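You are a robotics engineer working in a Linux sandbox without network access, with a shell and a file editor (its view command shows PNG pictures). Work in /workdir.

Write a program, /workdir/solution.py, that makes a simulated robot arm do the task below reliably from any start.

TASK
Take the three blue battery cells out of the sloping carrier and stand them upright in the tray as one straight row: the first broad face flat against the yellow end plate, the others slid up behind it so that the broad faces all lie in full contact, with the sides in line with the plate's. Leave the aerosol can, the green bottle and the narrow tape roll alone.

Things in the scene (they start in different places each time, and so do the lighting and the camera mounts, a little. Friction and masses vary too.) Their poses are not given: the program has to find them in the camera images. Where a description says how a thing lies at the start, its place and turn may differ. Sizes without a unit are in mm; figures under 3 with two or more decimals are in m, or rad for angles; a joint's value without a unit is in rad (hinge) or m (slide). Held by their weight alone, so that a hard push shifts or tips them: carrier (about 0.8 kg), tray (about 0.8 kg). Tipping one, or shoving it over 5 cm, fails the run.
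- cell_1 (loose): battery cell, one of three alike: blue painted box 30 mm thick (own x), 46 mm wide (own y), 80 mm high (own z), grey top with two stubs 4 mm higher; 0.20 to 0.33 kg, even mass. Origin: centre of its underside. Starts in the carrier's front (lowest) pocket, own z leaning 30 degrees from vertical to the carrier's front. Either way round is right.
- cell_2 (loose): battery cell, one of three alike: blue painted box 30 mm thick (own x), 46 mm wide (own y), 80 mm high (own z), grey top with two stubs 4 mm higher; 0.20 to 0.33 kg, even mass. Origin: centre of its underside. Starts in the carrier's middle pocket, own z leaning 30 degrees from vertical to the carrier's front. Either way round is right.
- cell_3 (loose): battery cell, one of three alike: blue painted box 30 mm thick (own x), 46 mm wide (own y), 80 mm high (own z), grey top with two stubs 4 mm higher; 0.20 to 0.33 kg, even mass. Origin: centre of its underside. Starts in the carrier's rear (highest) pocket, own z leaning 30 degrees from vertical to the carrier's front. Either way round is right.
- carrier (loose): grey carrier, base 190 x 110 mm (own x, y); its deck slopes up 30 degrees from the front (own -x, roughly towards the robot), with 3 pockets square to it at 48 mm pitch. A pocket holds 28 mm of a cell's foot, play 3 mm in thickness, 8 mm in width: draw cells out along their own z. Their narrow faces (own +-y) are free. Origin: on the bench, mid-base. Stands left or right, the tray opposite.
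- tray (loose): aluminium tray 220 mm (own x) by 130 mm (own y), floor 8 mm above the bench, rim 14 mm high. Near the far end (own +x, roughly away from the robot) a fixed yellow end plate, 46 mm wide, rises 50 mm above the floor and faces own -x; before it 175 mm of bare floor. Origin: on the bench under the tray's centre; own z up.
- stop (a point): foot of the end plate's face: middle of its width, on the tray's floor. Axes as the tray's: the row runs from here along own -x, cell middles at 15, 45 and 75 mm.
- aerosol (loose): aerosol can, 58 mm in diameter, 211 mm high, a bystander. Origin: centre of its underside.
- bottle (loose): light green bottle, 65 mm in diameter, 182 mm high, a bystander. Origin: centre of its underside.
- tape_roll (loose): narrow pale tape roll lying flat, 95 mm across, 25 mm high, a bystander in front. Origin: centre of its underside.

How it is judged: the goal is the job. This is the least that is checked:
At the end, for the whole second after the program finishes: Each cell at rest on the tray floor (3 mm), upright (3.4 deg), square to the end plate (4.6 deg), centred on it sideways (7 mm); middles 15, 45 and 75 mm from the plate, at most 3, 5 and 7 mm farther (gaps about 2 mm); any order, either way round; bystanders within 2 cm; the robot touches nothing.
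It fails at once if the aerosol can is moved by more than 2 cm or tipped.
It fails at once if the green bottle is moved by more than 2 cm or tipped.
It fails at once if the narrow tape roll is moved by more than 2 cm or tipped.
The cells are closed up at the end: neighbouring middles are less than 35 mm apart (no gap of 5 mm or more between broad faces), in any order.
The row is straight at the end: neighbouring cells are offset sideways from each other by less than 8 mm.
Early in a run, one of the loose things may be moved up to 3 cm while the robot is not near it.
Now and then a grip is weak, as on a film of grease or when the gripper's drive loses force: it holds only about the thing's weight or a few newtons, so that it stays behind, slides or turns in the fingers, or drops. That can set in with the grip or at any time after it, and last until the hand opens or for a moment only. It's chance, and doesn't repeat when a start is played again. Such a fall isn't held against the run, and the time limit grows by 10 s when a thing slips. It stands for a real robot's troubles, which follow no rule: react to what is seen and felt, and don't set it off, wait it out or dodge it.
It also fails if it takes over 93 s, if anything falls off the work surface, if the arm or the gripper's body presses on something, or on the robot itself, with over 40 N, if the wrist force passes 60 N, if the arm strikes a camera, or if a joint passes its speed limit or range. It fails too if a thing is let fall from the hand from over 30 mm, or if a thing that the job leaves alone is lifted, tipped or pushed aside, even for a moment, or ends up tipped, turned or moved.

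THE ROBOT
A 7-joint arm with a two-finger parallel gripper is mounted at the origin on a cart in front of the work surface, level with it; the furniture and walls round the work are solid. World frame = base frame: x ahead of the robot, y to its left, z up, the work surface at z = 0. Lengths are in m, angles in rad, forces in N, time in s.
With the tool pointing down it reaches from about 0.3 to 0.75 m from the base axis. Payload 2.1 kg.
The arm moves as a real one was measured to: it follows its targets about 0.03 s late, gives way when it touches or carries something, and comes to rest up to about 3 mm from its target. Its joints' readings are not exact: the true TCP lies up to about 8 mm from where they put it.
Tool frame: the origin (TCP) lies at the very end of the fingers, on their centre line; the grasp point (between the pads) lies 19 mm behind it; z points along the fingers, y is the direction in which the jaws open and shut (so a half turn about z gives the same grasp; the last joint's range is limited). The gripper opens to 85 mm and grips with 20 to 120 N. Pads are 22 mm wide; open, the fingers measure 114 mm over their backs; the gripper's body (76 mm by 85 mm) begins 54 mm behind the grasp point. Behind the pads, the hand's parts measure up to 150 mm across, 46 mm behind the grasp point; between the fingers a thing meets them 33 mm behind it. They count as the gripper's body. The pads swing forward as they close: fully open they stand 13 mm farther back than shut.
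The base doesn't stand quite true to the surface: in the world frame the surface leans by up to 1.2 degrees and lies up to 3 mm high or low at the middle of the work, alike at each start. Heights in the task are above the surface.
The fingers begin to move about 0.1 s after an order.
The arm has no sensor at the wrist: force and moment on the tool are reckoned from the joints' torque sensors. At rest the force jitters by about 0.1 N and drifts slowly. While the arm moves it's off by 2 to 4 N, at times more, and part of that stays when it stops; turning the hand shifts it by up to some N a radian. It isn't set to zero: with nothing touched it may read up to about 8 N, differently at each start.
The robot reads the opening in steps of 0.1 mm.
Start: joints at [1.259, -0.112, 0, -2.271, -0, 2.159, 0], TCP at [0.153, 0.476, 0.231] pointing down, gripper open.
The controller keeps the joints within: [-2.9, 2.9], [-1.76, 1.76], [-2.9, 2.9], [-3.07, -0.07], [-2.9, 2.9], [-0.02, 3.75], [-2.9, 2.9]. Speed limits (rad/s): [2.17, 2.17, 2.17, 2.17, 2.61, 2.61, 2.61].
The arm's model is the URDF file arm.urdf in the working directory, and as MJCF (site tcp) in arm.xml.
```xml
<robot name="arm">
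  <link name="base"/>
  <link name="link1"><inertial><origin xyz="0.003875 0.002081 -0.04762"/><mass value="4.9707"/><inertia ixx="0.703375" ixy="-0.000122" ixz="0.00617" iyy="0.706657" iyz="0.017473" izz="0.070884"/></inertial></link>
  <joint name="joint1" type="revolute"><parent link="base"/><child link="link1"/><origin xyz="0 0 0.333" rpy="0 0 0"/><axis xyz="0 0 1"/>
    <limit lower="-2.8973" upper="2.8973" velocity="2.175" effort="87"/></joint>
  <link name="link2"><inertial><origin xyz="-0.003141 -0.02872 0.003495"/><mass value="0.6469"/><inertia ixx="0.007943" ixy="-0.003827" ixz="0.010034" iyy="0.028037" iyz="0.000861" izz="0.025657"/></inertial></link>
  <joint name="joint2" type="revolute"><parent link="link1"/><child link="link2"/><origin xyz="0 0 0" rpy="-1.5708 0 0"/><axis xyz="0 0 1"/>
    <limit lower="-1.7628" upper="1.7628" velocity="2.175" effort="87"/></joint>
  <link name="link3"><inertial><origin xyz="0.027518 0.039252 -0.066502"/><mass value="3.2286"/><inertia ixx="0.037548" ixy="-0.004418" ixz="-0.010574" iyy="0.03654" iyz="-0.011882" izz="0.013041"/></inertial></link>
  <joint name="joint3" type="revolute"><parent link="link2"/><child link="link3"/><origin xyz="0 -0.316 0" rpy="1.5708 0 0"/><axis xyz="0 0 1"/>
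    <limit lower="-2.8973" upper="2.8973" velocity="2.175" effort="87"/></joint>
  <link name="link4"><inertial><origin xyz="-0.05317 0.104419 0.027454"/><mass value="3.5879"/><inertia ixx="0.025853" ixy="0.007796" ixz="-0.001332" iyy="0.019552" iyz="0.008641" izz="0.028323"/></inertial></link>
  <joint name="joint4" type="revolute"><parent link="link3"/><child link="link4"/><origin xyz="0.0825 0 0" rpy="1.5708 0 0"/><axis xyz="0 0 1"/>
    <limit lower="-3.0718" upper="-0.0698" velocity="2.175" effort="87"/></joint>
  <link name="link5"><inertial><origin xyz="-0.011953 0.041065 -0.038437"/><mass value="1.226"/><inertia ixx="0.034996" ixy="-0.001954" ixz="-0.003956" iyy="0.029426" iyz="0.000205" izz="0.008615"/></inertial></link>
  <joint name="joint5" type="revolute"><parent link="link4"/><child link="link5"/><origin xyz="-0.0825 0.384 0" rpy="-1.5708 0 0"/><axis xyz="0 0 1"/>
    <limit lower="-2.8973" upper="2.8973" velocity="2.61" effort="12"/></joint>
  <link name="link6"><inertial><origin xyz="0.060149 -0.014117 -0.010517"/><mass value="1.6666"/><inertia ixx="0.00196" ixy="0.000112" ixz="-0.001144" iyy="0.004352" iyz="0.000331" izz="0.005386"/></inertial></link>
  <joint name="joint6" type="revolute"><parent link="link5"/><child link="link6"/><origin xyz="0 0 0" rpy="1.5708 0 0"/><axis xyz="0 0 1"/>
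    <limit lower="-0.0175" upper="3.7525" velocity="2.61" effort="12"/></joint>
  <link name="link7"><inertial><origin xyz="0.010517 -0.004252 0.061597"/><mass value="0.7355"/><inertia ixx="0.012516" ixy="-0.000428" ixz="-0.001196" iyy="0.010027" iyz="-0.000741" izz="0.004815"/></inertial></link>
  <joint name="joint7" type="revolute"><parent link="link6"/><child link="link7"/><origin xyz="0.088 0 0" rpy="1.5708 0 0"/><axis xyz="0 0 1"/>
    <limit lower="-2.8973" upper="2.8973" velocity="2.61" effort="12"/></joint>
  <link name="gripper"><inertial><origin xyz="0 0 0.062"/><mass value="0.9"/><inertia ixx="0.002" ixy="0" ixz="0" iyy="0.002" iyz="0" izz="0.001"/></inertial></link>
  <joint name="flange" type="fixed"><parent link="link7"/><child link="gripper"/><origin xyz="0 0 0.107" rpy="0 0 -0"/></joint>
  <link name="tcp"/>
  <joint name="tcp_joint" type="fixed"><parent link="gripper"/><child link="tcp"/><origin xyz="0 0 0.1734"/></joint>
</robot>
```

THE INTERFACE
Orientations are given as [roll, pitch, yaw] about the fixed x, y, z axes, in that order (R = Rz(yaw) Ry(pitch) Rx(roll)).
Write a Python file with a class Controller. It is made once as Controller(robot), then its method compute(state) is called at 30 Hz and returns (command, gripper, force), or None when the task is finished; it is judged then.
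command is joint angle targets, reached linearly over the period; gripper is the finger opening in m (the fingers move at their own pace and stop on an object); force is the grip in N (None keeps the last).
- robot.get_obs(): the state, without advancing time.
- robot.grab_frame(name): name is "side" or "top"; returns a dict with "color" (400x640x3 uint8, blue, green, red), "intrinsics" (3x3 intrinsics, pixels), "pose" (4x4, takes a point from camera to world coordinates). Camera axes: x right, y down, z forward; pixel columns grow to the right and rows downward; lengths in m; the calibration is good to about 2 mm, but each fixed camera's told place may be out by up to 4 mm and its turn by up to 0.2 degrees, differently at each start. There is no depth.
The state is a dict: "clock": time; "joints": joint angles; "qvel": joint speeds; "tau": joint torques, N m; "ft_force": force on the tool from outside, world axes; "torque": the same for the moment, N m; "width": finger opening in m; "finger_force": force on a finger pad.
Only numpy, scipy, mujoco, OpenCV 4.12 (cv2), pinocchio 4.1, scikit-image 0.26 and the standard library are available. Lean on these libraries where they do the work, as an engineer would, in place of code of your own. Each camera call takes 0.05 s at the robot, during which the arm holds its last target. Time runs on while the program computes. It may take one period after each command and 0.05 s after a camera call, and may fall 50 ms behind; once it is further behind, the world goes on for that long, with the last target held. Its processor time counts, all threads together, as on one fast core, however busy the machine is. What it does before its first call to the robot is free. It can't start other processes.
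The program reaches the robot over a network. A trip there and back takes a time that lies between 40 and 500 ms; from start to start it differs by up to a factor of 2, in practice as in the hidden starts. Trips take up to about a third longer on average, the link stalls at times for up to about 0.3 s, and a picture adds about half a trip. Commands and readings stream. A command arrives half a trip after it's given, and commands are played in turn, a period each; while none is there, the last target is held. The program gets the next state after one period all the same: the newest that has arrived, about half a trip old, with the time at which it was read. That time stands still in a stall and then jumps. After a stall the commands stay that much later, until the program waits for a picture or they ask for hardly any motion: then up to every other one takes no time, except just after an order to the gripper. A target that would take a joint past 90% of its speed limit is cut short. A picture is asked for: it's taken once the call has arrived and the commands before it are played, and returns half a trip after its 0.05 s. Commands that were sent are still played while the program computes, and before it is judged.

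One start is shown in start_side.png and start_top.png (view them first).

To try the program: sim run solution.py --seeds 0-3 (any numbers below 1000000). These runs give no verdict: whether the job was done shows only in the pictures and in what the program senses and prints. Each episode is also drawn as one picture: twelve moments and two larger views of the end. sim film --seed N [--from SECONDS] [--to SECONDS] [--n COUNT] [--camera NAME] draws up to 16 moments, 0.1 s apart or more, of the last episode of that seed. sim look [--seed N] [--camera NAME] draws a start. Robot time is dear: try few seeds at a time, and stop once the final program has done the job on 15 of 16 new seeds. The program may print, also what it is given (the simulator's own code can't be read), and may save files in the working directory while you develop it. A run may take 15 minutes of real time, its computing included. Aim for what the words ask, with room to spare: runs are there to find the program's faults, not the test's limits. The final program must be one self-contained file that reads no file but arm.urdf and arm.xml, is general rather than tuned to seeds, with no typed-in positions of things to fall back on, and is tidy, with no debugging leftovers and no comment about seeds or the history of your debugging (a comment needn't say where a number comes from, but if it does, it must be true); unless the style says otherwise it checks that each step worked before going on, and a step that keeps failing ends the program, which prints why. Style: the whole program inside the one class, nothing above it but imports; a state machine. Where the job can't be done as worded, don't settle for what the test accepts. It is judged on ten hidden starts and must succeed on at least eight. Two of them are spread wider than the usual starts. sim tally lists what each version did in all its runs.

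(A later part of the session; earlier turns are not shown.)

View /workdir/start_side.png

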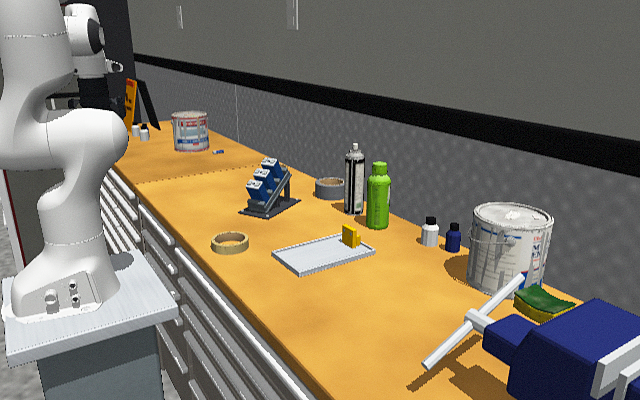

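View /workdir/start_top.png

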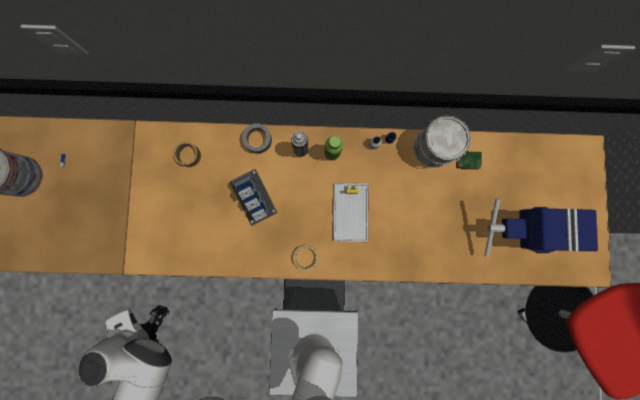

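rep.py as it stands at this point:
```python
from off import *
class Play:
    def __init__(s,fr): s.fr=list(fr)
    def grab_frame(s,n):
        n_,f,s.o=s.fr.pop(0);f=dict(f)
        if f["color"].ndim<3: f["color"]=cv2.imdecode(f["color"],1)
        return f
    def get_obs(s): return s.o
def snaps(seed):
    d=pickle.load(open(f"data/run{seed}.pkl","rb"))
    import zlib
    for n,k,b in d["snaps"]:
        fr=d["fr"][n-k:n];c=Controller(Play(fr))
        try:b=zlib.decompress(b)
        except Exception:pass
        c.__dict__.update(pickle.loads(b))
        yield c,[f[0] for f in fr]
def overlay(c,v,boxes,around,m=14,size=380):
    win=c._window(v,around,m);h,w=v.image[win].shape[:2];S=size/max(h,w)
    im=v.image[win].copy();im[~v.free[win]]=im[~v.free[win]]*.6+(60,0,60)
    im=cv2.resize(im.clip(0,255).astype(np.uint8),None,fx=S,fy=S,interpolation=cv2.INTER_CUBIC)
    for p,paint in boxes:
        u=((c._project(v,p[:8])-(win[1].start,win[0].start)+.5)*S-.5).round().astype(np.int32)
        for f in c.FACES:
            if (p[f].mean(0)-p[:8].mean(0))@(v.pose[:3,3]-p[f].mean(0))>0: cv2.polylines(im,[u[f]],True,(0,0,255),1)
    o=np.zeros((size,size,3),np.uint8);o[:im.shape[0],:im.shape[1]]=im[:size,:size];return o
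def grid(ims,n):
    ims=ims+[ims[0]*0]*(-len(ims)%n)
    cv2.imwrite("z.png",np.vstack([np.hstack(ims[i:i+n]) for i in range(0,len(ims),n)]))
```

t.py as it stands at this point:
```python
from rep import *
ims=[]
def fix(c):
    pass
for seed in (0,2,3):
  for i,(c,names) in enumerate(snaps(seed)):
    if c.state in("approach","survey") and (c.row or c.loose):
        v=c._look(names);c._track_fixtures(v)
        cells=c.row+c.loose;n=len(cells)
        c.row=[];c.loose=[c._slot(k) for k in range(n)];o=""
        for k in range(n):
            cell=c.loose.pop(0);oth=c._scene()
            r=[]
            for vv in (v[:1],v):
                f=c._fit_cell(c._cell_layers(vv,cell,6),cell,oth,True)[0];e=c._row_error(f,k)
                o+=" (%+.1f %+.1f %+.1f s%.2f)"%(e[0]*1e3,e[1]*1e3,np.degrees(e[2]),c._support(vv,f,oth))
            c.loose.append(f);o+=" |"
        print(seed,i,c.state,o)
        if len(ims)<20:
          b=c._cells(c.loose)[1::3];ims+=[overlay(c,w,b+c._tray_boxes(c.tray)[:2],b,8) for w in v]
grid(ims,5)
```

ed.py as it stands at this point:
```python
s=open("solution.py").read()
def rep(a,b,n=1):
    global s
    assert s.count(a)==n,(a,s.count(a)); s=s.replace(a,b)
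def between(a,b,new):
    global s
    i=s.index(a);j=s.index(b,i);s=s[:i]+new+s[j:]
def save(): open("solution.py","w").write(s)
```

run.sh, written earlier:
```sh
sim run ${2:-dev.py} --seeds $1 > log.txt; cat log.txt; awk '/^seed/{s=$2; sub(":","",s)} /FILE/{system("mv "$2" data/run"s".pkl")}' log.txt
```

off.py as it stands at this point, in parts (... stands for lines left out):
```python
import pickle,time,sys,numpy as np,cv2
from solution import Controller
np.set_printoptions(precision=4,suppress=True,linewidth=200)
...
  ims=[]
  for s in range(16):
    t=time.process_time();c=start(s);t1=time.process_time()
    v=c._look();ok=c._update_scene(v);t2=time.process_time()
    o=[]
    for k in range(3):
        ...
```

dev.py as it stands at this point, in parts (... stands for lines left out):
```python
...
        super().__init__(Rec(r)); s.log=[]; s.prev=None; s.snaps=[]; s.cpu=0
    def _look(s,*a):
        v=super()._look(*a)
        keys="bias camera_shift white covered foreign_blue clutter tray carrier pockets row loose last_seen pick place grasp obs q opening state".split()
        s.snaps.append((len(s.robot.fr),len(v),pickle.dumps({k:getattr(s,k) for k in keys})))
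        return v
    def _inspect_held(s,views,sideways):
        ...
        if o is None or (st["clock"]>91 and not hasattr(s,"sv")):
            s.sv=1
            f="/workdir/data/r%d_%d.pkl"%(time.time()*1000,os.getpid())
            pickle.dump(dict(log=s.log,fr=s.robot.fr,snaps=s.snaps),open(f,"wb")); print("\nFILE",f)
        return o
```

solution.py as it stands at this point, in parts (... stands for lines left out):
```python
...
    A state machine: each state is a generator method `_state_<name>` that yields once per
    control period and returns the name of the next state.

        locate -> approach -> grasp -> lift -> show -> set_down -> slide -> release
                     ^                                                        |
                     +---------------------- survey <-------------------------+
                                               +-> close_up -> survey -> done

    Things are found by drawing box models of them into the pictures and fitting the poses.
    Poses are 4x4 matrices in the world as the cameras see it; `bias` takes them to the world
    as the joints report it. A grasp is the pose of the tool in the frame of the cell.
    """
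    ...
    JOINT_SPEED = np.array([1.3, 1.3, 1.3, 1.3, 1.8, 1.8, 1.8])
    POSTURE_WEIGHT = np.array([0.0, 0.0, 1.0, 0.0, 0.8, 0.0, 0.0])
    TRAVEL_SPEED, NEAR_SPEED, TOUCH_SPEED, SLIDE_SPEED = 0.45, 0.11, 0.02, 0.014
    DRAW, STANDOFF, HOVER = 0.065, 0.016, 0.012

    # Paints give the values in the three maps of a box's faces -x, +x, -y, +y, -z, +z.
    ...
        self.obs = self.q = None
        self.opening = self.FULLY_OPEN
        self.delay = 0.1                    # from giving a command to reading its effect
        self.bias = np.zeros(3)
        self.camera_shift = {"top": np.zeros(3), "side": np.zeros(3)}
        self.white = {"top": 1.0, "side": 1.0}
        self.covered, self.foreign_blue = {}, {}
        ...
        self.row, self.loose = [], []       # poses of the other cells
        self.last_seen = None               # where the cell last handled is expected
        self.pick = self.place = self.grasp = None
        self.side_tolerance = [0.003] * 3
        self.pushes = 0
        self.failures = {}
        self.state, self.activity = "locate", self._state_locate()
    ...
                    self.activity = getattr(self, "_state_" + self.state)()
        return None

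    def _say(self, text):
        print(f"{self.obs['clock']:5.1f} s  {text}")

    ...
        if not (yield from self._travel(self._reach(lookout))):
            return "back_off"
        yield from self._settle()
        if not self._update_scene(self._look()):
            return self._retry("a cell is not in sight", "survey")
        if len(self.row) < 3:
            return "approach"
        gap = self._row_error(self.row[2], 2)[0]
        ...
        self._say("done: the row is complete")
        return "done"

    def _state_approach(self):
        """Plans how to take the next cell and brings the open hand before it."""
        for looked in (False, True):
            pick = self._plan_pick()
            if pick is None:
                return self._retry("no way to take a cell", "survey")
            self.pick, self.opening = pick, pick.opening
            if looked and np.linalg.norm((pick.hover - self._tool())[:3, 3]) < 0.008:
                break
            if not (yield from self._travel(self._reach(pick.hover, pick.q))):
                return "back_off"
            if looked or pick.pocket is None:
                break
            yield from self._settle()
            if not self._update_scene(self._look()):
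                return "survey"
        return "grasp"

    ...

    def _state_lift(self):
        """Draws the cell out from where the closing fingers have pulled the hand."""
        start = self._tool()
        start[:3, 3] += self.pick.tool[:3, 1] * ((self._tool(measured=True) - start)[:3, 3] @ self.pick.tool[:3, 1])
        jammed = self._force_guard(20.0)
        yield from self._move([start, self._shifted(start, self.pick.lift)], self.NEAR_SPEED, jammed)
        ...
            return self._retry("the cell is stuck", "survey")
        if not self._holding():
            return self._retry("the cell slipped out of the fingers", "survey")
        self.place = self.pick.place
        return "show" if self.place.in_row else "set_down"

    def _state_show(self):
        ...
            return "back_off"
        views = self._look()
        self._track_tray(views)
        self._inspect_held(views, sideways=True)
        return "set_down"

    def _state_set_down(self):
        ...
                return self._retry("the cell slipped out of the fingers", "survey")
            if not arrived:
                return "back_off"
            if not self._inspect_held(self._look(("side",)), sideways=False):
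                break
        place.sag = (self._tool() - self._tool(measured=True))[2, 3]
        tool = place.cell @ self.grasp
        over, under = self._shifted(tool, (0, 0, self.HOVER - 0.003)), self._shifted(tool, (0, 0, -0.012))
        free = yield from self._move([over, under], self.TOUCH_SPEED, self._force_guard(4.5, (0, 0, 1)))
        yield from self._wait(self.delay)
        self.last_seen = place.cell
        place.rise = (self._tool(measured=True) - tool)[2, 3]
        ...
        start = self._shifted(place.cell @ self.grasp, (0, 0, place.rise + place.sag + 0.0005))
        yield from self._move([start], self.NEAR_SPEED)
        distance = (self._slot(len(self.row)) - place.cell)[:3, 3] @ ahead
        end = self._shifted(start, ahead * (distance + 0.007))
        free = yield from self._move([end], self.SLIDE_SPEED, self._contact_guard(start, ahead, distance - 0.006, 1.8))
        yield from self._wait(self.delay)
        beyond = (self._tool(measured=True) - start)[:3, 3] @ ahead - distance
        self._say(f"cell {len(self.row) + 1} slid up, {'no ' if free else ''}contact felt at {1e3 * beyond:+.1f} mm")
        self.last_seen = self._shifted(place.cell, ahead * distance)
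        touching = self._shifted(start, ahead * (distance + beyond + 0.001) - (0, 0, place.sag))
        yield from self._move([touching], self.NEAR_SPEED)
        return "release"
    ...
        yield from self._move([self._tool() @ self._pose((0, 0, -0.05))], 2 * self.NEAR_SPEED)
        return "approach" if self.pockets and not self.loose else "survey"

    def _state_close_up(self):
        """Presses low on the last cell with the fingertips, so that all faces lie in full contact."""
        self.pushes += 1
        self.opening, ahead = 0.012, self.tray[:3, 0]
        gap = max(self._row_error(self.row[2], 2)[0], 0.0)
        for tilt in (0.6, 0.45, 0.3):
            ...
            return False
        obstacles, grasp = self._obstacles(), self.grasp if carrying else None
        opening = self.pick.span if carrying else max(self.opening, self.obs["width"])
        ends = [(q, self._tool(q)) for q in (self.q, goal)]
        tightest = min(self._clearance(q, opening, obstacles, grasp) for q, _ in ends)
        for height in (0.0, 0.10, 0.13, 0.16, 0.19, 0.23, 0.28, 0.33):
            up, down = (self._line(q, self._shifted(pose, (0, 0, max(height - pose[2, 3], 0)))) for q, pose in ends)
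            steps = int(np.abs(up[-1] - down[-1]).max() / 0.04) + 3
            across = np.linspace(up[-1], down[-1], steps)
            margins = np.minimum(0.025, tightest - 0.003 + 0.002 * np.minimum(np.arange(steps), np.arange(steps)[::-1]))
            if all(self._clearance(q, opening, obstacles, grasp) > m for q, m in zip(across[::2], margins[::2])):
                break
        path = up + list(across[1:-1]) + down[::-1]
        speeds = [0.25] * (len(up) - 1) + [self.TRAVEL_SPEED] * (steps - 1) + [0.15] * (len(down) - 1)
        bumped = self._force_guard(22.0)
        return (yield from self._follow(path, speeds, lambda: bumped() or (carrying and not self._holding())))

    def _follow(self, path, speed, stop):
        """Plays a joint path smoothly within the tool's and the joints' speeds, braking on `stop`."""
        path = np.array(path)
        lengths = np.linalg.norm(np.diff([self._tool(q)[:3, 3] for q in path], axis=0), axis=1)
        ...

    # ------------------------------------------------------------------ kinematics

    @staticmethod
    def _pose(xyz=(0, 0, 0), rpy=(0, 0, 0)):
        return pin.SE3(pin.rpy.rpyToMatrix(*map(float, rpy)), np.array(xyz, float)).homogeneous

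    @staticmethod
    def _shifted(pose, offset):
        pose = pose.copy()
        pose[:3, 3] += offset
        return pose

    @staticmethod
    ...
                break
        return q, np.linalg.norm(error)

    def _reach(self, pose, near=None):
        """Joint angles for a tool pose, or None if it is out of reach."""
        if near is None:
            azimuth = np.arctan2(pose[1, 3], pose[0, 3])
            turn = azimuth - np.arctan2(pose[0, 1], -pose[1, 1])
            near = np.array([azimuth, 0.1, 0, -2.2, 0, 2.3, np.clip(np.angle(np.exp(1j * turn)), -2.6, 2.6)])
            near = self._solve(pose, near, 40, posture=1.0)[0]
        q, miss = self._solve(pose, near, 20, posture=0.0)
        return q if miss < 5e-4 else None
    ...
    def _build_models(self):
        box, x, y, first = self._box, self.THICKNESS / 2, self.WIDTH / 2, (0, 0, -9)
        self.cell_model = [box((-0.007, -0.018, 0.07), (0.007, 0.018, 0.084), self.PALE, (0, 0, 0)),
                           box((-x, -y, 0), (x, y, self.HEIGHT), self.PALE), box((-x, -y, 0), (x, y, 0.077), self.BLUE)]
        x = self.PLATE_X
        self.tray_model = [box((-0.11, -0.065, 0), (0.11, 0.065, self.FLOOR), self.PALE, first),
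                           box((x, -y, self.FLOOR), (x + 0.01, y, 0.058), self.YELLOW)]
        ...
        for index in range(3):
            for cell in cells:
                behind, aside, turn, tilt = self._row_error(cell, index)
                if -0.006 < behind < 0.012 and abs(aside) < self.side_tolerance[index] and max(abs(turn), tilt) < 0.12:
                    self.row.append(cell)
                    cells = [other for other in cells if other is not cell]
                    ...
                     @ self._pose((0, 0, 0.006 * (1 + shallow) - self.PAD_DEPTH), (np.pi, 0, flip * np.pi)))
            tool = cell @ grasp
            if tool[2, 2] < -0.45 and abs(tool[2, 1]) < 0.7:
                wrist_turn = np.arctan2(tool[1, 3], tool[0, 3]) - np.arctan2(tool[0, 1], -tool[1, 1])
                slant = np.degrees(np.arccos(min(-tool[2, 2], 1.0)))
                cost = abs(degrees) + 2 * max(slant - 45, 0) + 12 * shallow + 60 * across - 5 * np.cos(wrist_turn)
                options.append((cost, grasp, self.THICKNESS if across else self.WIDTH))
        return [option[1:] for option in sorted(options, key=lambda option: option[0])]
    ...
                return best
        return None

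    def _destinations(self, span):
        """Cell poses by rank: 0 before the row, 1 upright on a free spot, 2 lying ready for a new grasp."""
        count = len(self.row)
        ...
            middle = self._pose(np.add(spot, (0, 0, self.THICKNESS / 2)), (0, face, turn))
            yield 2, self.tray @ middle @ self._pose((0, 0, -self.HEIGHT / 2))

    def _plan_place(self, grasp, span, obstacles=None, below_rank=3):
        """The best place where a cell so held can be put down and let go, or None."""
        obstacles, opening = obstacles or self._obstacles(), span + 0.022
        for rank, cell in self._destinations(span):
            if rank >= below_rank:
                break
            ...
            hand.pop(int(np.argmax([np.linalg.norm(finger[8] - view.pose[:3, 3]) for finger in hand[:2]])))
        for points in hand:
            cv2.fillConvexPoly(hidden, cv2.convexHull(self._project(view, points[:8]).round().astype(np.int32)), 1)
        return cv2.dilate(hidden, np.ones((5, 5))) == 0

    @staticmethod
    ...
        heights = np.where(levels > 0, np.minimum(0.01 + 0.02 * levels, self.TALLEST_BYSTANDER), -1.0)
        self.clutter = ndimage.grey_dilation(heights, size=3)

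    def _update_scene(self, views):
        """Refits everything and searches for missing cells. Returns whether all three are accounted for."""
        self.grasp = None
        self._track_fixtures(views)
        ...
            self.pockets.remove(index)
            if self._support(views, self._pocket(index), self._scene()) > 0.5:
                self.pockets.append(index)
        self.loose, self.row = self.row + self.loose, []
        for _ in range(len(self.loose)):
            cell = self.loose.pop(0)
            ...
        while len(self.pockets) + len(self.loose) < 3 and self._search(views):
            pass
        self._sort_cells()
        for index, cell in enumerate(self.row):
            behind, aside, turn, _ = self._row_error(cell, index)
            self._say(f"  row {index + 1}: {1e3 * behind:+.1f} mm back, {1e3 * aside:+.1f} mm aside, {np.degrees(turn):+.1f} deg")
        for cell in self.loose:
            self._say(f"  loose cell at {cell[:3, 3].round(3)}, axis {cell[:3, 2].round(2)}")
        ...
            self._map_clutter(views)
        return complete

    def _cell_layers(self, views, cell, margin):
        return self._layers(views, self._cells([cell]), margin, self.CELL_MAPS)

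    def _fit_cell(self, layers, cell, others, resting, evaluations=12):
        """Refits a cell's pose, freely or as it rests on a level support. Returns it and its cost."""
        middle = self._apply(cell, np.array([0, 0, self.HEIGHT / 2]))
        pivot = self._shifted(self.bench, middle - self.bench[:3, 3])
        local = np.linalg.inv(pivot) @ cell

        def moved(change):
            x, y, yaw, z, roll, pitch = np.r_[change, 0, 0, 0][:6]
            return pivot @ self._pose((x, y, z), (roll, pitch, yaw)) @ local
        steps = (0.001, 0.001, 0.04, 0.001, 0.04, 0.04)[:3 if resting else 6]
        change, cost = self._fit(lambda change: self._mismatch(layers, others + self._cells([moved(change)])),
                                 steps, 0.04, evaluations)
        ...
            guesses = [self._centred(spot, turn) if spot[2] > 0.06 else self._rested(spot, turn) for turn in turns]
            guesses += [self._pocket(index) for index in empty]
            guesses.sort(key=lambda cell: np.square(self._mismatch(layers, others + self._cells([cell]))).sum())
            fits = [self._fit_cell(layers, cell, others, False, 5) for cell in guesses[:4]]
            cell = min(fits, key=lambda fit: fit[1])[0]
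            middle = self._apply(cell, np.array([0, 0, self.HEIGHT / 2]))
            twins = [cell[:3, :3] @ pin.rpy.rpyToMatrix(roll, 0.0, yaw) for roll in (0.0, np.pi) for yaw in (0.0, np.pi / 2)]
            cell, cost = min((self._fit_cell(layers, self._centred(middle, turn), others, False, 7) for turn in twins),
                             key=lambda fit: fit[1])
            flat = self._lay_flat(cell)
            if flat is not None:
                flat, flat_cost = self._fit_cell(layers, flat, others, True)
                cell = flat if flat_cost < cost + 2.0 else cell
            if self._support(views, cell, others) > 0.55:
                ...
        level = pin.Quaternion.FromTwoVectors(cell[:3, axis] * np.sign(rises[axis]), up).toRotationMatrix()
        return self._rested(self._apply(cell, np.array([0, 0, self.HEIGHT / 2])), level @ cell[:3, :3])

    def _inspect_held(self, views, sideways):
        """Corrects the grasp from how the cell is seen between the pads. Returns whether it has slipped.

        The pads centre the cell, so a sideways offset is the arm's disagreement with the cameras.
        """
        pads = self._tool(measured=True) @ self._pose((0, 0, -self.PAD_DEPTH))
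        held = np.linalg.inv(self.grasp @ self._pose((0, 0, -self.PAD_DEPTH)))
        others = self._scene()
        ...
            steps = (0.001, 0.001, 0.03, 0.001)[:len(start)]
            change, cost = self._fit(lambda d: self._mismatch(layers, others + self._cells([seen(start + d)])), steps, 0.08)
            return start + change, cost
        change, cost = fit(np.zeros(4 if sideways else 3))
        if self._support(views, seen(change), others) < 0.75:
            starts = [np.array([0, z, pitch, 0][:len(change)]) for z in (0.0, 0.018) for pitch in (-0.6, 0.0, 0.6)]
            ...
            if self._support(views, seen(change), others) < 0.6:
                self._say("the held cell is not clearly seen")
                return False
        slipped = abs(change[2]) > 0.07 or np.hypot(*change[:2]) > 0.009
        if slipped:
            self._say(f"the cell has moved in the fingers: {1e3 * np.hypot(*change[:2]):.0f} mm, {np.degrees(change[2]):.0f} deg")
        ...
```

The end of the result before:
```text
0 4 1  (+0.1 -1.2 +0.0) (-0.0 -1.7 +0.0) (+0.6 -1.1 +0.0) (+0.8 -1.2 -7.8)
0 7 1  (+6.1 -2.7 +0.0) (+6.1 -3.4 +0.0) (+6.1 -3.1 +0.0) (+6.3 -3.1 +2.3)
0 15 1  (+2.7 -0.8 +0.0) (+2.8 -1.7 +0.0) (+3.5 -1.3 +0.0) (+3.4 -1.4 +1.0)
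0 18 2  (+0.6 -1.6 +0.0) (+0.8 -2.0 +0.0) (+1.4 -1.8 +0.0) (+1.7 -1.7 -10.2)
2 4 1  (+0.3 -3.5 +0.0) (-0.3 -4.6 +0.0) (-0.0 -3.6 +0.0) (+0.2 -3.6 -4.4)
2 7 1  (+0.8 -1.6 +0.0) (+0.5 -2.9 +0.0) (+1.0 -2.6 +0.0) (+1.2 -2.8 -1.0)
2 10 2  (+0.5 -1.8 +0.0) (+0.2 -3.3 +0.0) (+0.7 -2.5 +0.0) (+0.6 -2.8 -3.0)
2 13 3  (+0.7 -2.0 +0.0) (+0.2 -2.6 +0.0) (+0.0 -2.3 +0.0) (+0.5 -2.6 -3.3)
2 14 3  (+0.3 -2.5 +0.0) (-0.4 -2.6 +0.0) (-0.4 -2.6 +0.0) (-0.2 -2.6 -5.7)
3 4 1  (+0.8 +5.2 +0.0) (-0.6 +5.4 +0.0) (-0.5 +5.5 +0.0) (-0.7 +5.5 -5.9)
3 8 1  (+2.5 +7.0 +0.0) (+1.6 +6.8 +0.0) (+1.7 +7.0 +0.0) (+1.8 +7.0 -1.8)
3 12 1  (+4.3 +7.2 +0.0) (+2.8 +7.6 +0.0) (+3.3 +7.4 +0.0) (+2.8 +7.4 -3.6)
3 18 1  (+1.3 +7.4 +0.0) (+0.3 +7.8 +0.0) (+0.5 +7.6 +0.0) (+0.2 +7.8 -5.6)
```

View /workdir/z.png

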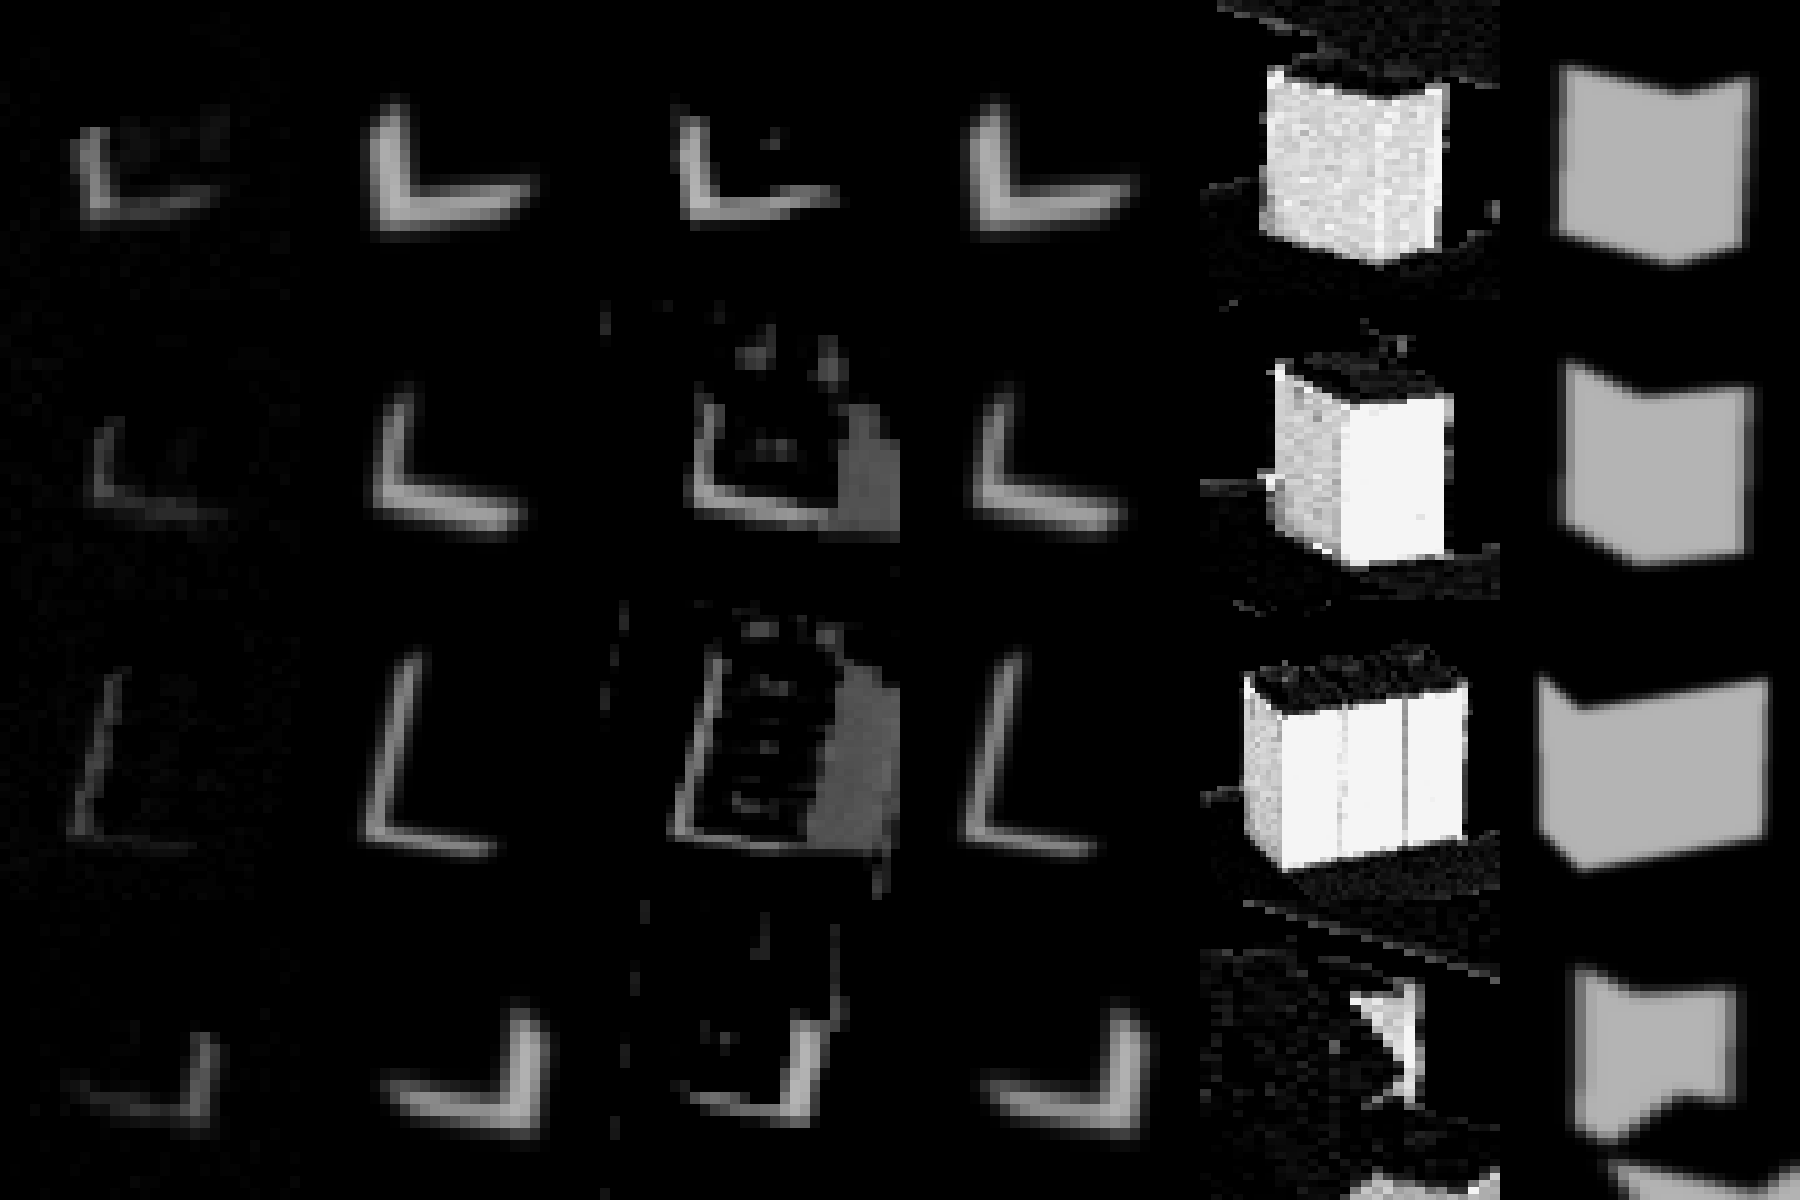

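```bash
cd /workdir; cat > t.py <<'E'
from rep import *
ims=[]
for i,(c,names) in enumerate(snaps(3)):
    if c.state in("show","set_down") and 5<i<18:
        v=c._look(names)
        if c.state=="show":c._track_tray(v)
        b0=c._cells([c._tool(measured=True)@np.linalg.inv(c.grasp)])[1:2]
        g=c.grasp;c._inspect_held(v,c.state=="show");print(i,c.state,g[:3,3],c.grasp[:3,3],g[:3,0]);cell=c._tool(measured=True)@np.linalg.inv(c.grasp)
        b=c._cells([cell])[1:2]
        ims+=[overlay(c,w,b+c._tray_boxes(c.tray)[:2],b) for w in v]
grid(ims,5)
E
python t.py
```

View /workdir/z.png

```text
 26.5 s  the cell has moved in the fingers: 14 mm, 0 deg
6 show [0.    0.    0.042] [0.0135 0.     0.0369] [-1.  0.  0.]
7 set_down [0.0127 0.     0.0351] [0.015  0.     0.0403] [-1.      0.     -0.0084]
 43.2 s  the cell has moved in the fingers: 15 mm, 1 deg
10 show [0.    0.    0.042] [0.0143 0.     0.0374] [-1.  0.  0.]
11 set_down [ 0.0137 -0.      0.0354] [ 0.0142 -0.      0.042 ] [-0.9999  0.     -0.012 ]
 59.8 s  the cell has moved in the fingers: 15 mm, 2 deg
14 show [0.    0.    0.042] [0.0148 0.     0.0369] [-1.  0.  0.]
 62.6 s  the cell has moved in the fingers: 13 mm, -1 deg
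15 set_down [0.014  0.     0.0352] [0.0016 0.     0.0403] [-0.9998  0.     -0.0221]
 65.8 s  the cell has moved in the fingers: 13 mm, -0 deg
16 set_down [0.0018 0.     0.0402] [0.0149 0.     0.0412] [-1.      0.     -0.0086]
 69.0 s  the cell has moved in the fingers: 13 mm, 0 deg
17 set_down [0.0144 0.     0.0416] [0.0011 0.     0.0403] [-1.      0.     -0.0047]
```

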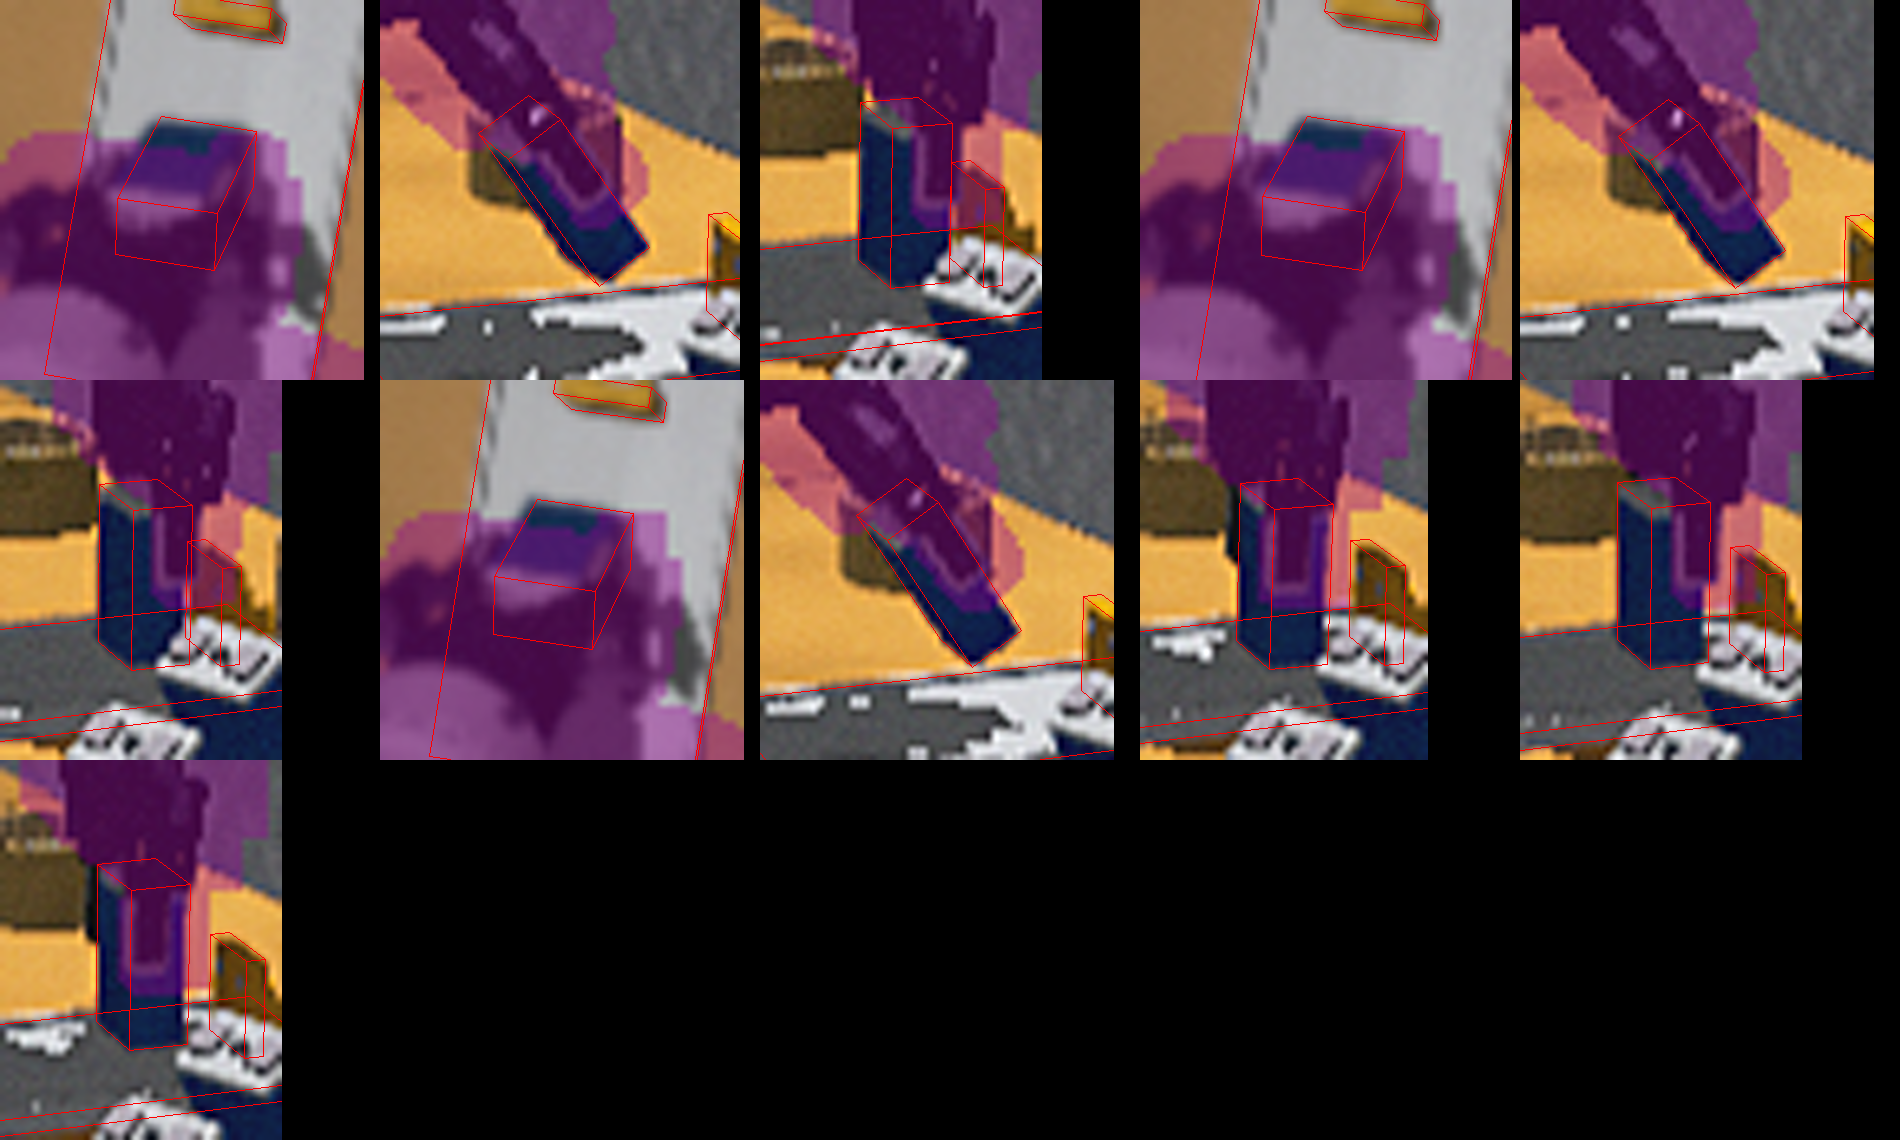

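```bash
cd /workdir; python - <<'E'
from ed import *
between("        locate -> approach","    Things are found",'''        locate -> approach -> grasp -> lift -> show -> set_down -> slide -> release
                     ^                                                        |
                     +---------------------- survey <-------------------------+
                                               +-> true_up -> close_up -> survey -> done

    A step that fails leads to `survey`, which accounts for every cell afresh, wherever it lies.
''')
rep("DRAW, STANDOFF, HOVER = 0.065, 0.016, 0.012","DRAW, STANDOFF, HOVER = 0.065, 0.016, 0.03\n    GOOD_OFFSET, GOOD_GAP = 0.0015, 0.002")
rep('''        self.bias = np.zeros(3)
''','''        self.biases = {"carrier": np.zeros(3), "tray": np.zeros(3)}
        self.zone = "carrier"               # which of the biases is in use
        self.aimed = []                     # slots the hand has just centred a cell on
        self.aims_checked = 0
''')
rep("`bias` takes them","a bias takes them")
rep('''        self.side_tolerance = [0.003] * 3
''','')
rep("    def _say(self",'''    @property
    def bias(self):
        return self.biases[self.zone]

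    def _say(self''')
between("        if not self._update_scene(self._look()):\n            return self._retry(\"a cell is not in sight\"","    def _state_approach",'''        if not self._update_scene(self._look(), search=True):
            return self._retry("a cell is not in sight", "survey")
        if len(self.row) < 3:
            return "approach"
        offset = max(abs(self._row_error(cell, index)[1]) for index, cell in enumerate(self.row))
        gap = self._row_error(self.row[2], 2)[0]
        if self.pushes and offset < self.GOOD_OFFSET + 0.001 and gap < self.GOOD_GAP:
            self._say("DONE: the row is straight and closed")
            return "done"
        if self.pushes == 3 or self.obs["clock"] > self.TIME_LIMIT - 11:
            self._say(f"STOPPED: no more tries or time; the row is {1e3 * gap:.1f} mm long, {1e3 * offset:.1f} mm off line")
            return "stopped"
        return "true_up"

''')
rep('''            self.pick, self.opening = pick, pick.opening
''','''            self.pick, self.opening = pick, pick.opening
            self.zone = min(self.biases, key=lambda name: np.linalg.norm((getattr(self, name) - pick.cell)[:3, 3]))
''')
rep('''            if not self._update_scene(self._look()):
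                return "survey"
''','''            if not self._update_scene(self._look(), search=False):
                return self._retry("a cell is not where it was left", "survey")
''')
between("        start = self._tool()\n        start[:3, 3] +=","        jammed =",'''        across = self.pick.tool[:3, 1]
        pulled = across * ((self._tool(measured=True) - self._tool())[:3, 3] @ across)
        if self.pick.pocket is not None:
            self.biases[self.zone] += pulled
        start = self._shifted(self._tool(), pulled if self.pick.pocket is not None else pulled / 2)
''')
rep("        self.place = self.pick.place\n",'        self.place, self.zone = self.pick.place, "tray"\n')
rep('''        self._inspect_held(views, sideways=True)
''','''        self._inspect_held(views, aslant=True)
''')
rep("sideways=False","aslant=False")
between("        over, under =","        yield from self._wait(self.delay)",'''        felt = self._force_guard(4.5, (0, 0, 1))
        free = yield from self._move([self._shifted(tool, (0, 0, 0.011))], self.NEAR_SPEED, self._force_guard(10.0))
        if free:
            free = yield from self._move([self._shifted(tool, (0, 0, -0.012))], self.TOUCH_SPEED, felt)
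''')
rep("ahead * (distance + 0.007)","ahead * (distance + 0.010)")
rep('''        self.last_seen = self._shifted(place.cell, ahead * distance)
''','''        self.last_seen, self.aimed = self._shifted(place.cell, ahead * distance), [len(self.row)]
''')
rep("    def _state_close_up(self):",'''    def _state_true_up(self):
        """Pinches each cell that stands out of line on the row's centre line, which brings it in line."""
        self.zone, self.opening = "tray", self.FULLY_OPEN
        askew = [i for i, cell in enumerate(self.row) if abs(self._row_error(cell, i)[1]) > self.GOOD_OFFSET]
        tools = [self._slot(index) @ self._pose((0, 0, 0.047), (np.pi, 0, 0)) for index in askew]
        if not tools:
            return "close_up"
        if not (yield from self._travel(self._reach(self._shifted(tools[0], (0, 0, 0.05))))):
            return "back_off"
        for index, tool in zip(askew, tools):
            if not (yield from self._move([tool], self.NEAR_SPEED, self._force_guard(12.0))):
                return "back_off"
            yield from self._set_fingers(0.0)
            self._say(f"cell {index + 1} pinched at {1e3 * self.obs['width']:.1f} mm")
            yield from self._wait(0.2)
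            yield from self._set_fingers(self.WIDTH + 0.03)
            self.row[index] = self._shifted(self.row[index], -self.tray[:3, 1] * self._row_error(self.row[index], index)[1])
        self.aimed = askew
        yield from self._move([self._shifted(tools[-1], (0, 0, 0.06))], 2 * self.NEAR_SPEED)
        return "close_up"

    def _state_close_up(self):''')
rep('''        self.opening, ahead = 0.012,''','''        self.zone, self.opening, ahead = "tray", 0.012,''')
between("        ends = [(q, self._tool(q))","        bumped =",'''        ends = [(q, self._tool(q)) for q in (self.q, goal)]
        tightest = min(self._clearance(q, opening, obstacles, grasp) for q, _ in ends)

        def passable(q):
            from_end = min(np.linalg.norm((self._tool(q) - pose)[:3, 3]) for _, pose in ends)
            return self._clearance(q, opening, obstacles, grasp) > min(0.022, tightest - 0.005 + 0.1 * from_end)

        for height in (0.0, 0.10, 0.13, 0.16, 0.19, 0.23, 0.28, 0.33):
            up, down = (self._line(q, self._shifted(pose, (0, 0, max(height - pose[2, 3], 0)))) for q, pose in ends)
            steps = int(np.abs(up[-1] - down[-1]).max() / 0.04) + 3
            across = np.linspace(up[-1], down[-1], steps)
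            if all(map(passable, across[1:-1])):
                break
        path = up + list(across[1:-1]) + down[::-1]
        speeds = [0.25] * (len(up) - 1) + [self.TRAVEL_SPEED] * (steps - 1) + [0.18] * (len(down) - 1)
''')
rep("abs(aside) < self.side_tolerance[index] and max(abs(turn), tilt) < 0.12","abs(aside) < 0.011 and abs(turn) < 0.2 and tilt < 0.1")
rep('''                wrist_turn = np.arctan2(tool[1, 3], tool[0, 3]) - np.arctan2(tool[0, 1], -tool[1, 1])
''','')
rep("5 * np.cos(wrist_turn)","5 * np.cos(self._wrist_turn(tool))")
between("            azimuth = np.arctan2(pose[1, 3]","            near = self._solve",'''            near = np.array([np.arctan2(pose[1, 3], pose[0, 3]), 0.1, 0, -2.2, 0, 2.3, np.clip(self._wrist_turn(pose), -2.6, 2.6)])
''')
rep("    def _reach(self",'''    @staticmethod
    def _wrist_turn(tool):
        """Roughly the last joint's angle for a tool pose."""
        return np.angle(complex(tool[0, 3], tool[1, 3]) / complex(-tool[1, 1], tool[0, 1]))

    def _reach(self''')
between("    def _destinations","    def _plan_place",'''    def _destinations(self, grasp, span):
        """Cell poses by rank: 0 before the row, 1 upright on a free spot, 2 lying ready for a new grasp."""
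        def handiest(cells):
            tools = [cell @ grasp for cell in cells]
            costs = [-3 * tool[:3, 2] @ self.tray[:3, 0] - np.cos(self._wrist_turn(tool)) for tool in tools]
            return [cells[index] for index in np.argsort(costs)]

        count, quarter = len(self.row), np.pi / 2
        if span == self.WIDTH and count < 3:
            gap = max(self._row_error(self.row[-1], count - 1)[0], 0.0) if count else 0.0
            for cell in handiest([self._slot(count) @ self._pose((-self.STANDOFF - gap, 0, 0), (0, 0, turn)) for turn in (0, np.pi)]):
                yield 0, cell
        spots = [self.tray @ self._pose(spot) for spot in
                 [(-0.06, 0, self.FLOOR)] + [(x, y, 0) for x in (-0.04, 0.04) for y in (-0.14, 0.14)]]
        for spot, turns in itertools.product(spots, ((0, np.pi), (quarter, -quarter))):
            for cell in handiest([spot @ self._pose(rpy=(0, 0, turn)) for turn in turns]):
                yield 1, cell
        lying = [self._pose((0, 0, self.THICKNESS / 2), (0, face, turn)) @ self._pose((0, 0, -self.HEIGHT / 2))
                 for face, turn in itertools.product((quarter, -quarter), repeat=2)]
        for spot in spots:
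            for cell in handiest([spot @ pose for pose in lying]):
                yield 2, cell

''')
rep("self._destinations(span)","self._destinations(grasp, span)")
rep("return cv2.dilate(hidden, np.ones((5, 5))) == 0","return cv2.dilate(hidden, None, iterations=2 if self.grasp is None else 0) == 0")
rep("box((-x, -y, 0), (x, y, 0.077), self.BLUE)]","\n                           box((0.0004 - x, 0.0004 - y, 0), (x - 0.0004, y - 0.0004, 0.077), self.BLUE)]")
s=open("solution.py").read() if 0 else None
import ed
ed.s=ed.s.replace("self.PALE), \n","self.PALE),\n")
rep("def _update_scene(self, views):","def _update_scene(self, views, search):")
rep("Refits everything and searches for missing cells.","Refits everything and, if asked, searches for missing cells.")
between("        self.loose, self.row = self.row + self.loose, []","        for index, cell in enumerate(self.row):\n            behind",'''        believed = self.row, self.loose
        self.loose, self.row = self.row + self.loose, []
        for _ in range(len(self.loose)):
            cell = self.loose.pop(0)
            others, layers = self._scene(), self._cell_layers(views, cell, 6)
            # The turn shows too faintly to be measured finely, so only a gross one is taken up.
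            turned = self._fit_cell(layers, cell, others, 3)[0]
            cell = turned if turned[:3, 1] @ cell[:3, 1] < np.cos(0.25) else self._fit_cell(layers, cell, others, 2)[0]
            if self._support(views, cell, others) > 0.65:
                self.loose.append(cell)
        while len(self.pockets) + len(self.loose) < 3:
            if not search:
                self.row, self.loose = believed
                return False
            if not self._search(views):
                break
        self._sort_cells()
        self._check_aim()
''')
rep(''', {1e3 * aside:+.1f} mm aside, {np.degrees(turn):+.1f} deg")''',''', {1e3 * aside:+.1f} mm aside")''')
rep("behind, aside, turn, _ = self._row_error(cell, index)","behind, aside = self._row_error(cell, index)[:2]")
rep("    def _cell_layers",'''    def _check_aim(self):
        """Corrects the arm's bias at the tray by how far aside the cells it has just centred stand."""
        offsets = [self._row_error(self.row[index], index)[1] for index in self.aimed if index < len(self.row)]
        if offsets:
            self.biases["tray"] -= self.tray[:3, 1] * np.mean(offsets) * (0.6 if self.aims_checked else 1.0)
            self.aims_checked += 1
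        self.aimed = []

    def _cell_layers''')
rep("others, resting, evaluations=12","others, freedoms, evaluations=12")
rep("Refits a cell's pose, freely or as it rests on a level support. Returns it and its cost.","Refits the first few of a cell's x, y, yaw, z, roll and pitch. Returns its pose and the cost.")
rep("np.r_[change, 0, 0, 0][:6]","np.r_[change, np.zeros(6)][:6]")
rep("[:3 if resting else 6]","[:freedoms]")
rep("others, False, 5)","others, 6, 5)");rep("others, False, 7)","others, 6, 7)");rep("others, True)","others, 3)")
between("    def _inspect_held","        pads = self._tool",'''    def _inspect_held(self, views, aslant):
        """Corrects the grasp from how the cell is seen between the pads. Returns whether it has turned.

        The pads centre the cell, so a sideways offset is the arm's disagreement with the cameras.
        Only the look at the cell held aslant, with both cameras, can show that.
        """
''')
rep("np.zeros(4 if sideways else 3)","np.zeros(4 if aslant else 3)")
ed.s=ed.s[:ed.s.index("        slipped = abs(change[2])")]+'''        if aslant and not self.aims_checked:
            self.biases["tray"] -= change[3] * pads[:3, 1]
        turned, shift = abs(change[2]) > 0.07, np.hypot(*change[:2])
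        if turned or shift > 0.014:
            self._say(f"the cell has moved in the fingers: {1e3 * shift:.0f} mm, {np.degrees(change[2]):.0f} deg")
        elif aslant:
            return False
        if not turned:
            # A small turn is within the noise of the fit: keep the cell's lower part where it is seen.
            foot = seen(change)[:3, 3]
            change[2] = 0.0
            change[:2] += ((foot - seen(change)[:3, 3]) @ pads[:3, :3])[[0, 2]] / 2
        self.grasp = np.linalg.inv(seen(change[:3])) @ self._tool(measured=True)
        return turned
'''
save()
d=open("dev.py").read()
d=d.replace("import pickle,","import zlib, pickle,").replace('keys="bias ','keys="biases zone aimed aims_checked ').replace("pickle.dumps({k:getattr(s,k) for k in keys})","pickle.dumps({k:getattr(s,k) for k in keys if k not in('covered',)})")
d=d.replace("sideways","aslant").replace("fr=s.robot.fr,snaps=s.snaps","fr=[(n,dict(f,color=cv2.imencode('.png',f['color'])[1]),o) for n,f,o in s.robot.fr],snaps=[(a,b,zlib.compress(c,1)) for a,b,c in s.snaps]").replace('>91 ','>90 ')
open("dev.py","w").write(d)
E
sed -i 's/_update_scene(v)/_update_scene(v,True)/' off.py; sed -i 's/awk .\/^seed/awk '"'"'\/^seed/; s/\/FILE\//\/^ *FILE\//' run.sh
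cat > t.py <<'E'
from off import *
import cProfile,pstats
c=start(3);c.pockets=[1,2];c.loose=[c._slot(0)@c._pose((0,.012,0),(0,0,3.14))]
cProfile.run("p=c._plan_pick();c.pick=p;next(c._travel(c._reach(p.hover,p.q)))","/tmp/p");pstats.Stats("/tmp/p").sort_stats("cumtime").print_stats(12);print(p.place.rank,p.grasp)
E
OMP_NUM_THREADS=1 python t.py | tail -24; OMP_NUM_THREADS=1 python off.py | cut -c 120- | tail -3
```

```text
         21177 function calls (21170 primitive calls) in 0.067 seconds

   Ordered by: cumulative time
   List reduced from 193 to 12 due to restriction <12>

   ncalls  tottime  percall  cumtime  percall filename:lineno(function)
        1    0.000    0.000    0.067    0.067 {built-in method builtins.exec}
        1    0.000    0.000    0.067    0.067 <string>:1(<module>)
        1    0.000    0.000    0.037    0.037 /workdir/solution.py:680(_plan_pick)
       30    0.000    0.000    0.033    0.001 /workdir/solution.py:645(_clearance)
        1    0.000    0.000    0.029    0.029 {built-in method builtins.next}
        2    0.000    0.000    0.029    0.014 /workdir/solution.py:393(_travel)
       32    0.000    0.000    0.026    0.001 /workdir/solution.py:639(_hand_clearance)
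       63    0.012    0.000    0.025    0.000 /workdir/solution.py:623(_distance)
        1    0.000    0.000    0.023    0.023 {built-in method builtins.all}
       23    0.000    0.000    0.023    0.001 /workdir/solution.py:402(passable)
        2    0.000    0.000    0.013    0.007 /workdir/solution.py:654(_stroke)
        1    0.000    0.000    0.011    0.011 /workdir/solution.py:735(_plan_place)


0 [[-1.     0.     0.     0.   ]
 [ 0.     1.     0.     0.   ]
 [ 0.     0.    -1.     0.042]
 [ 0.     0.     0.     1.   ]]
7} [(0, 0, 82, True), (0, 0, 82, True), (0, 0, 82, True)] 0.29 0.10 0.07
613} [(0, 0, 82, True), (0, 0, 82, True), (0, 0, 82, True)] 0.32 0.10 0.07
, True), (0, 0, 82, True), (0, 0, 82, True)] 0.31 0.10 0.07
```

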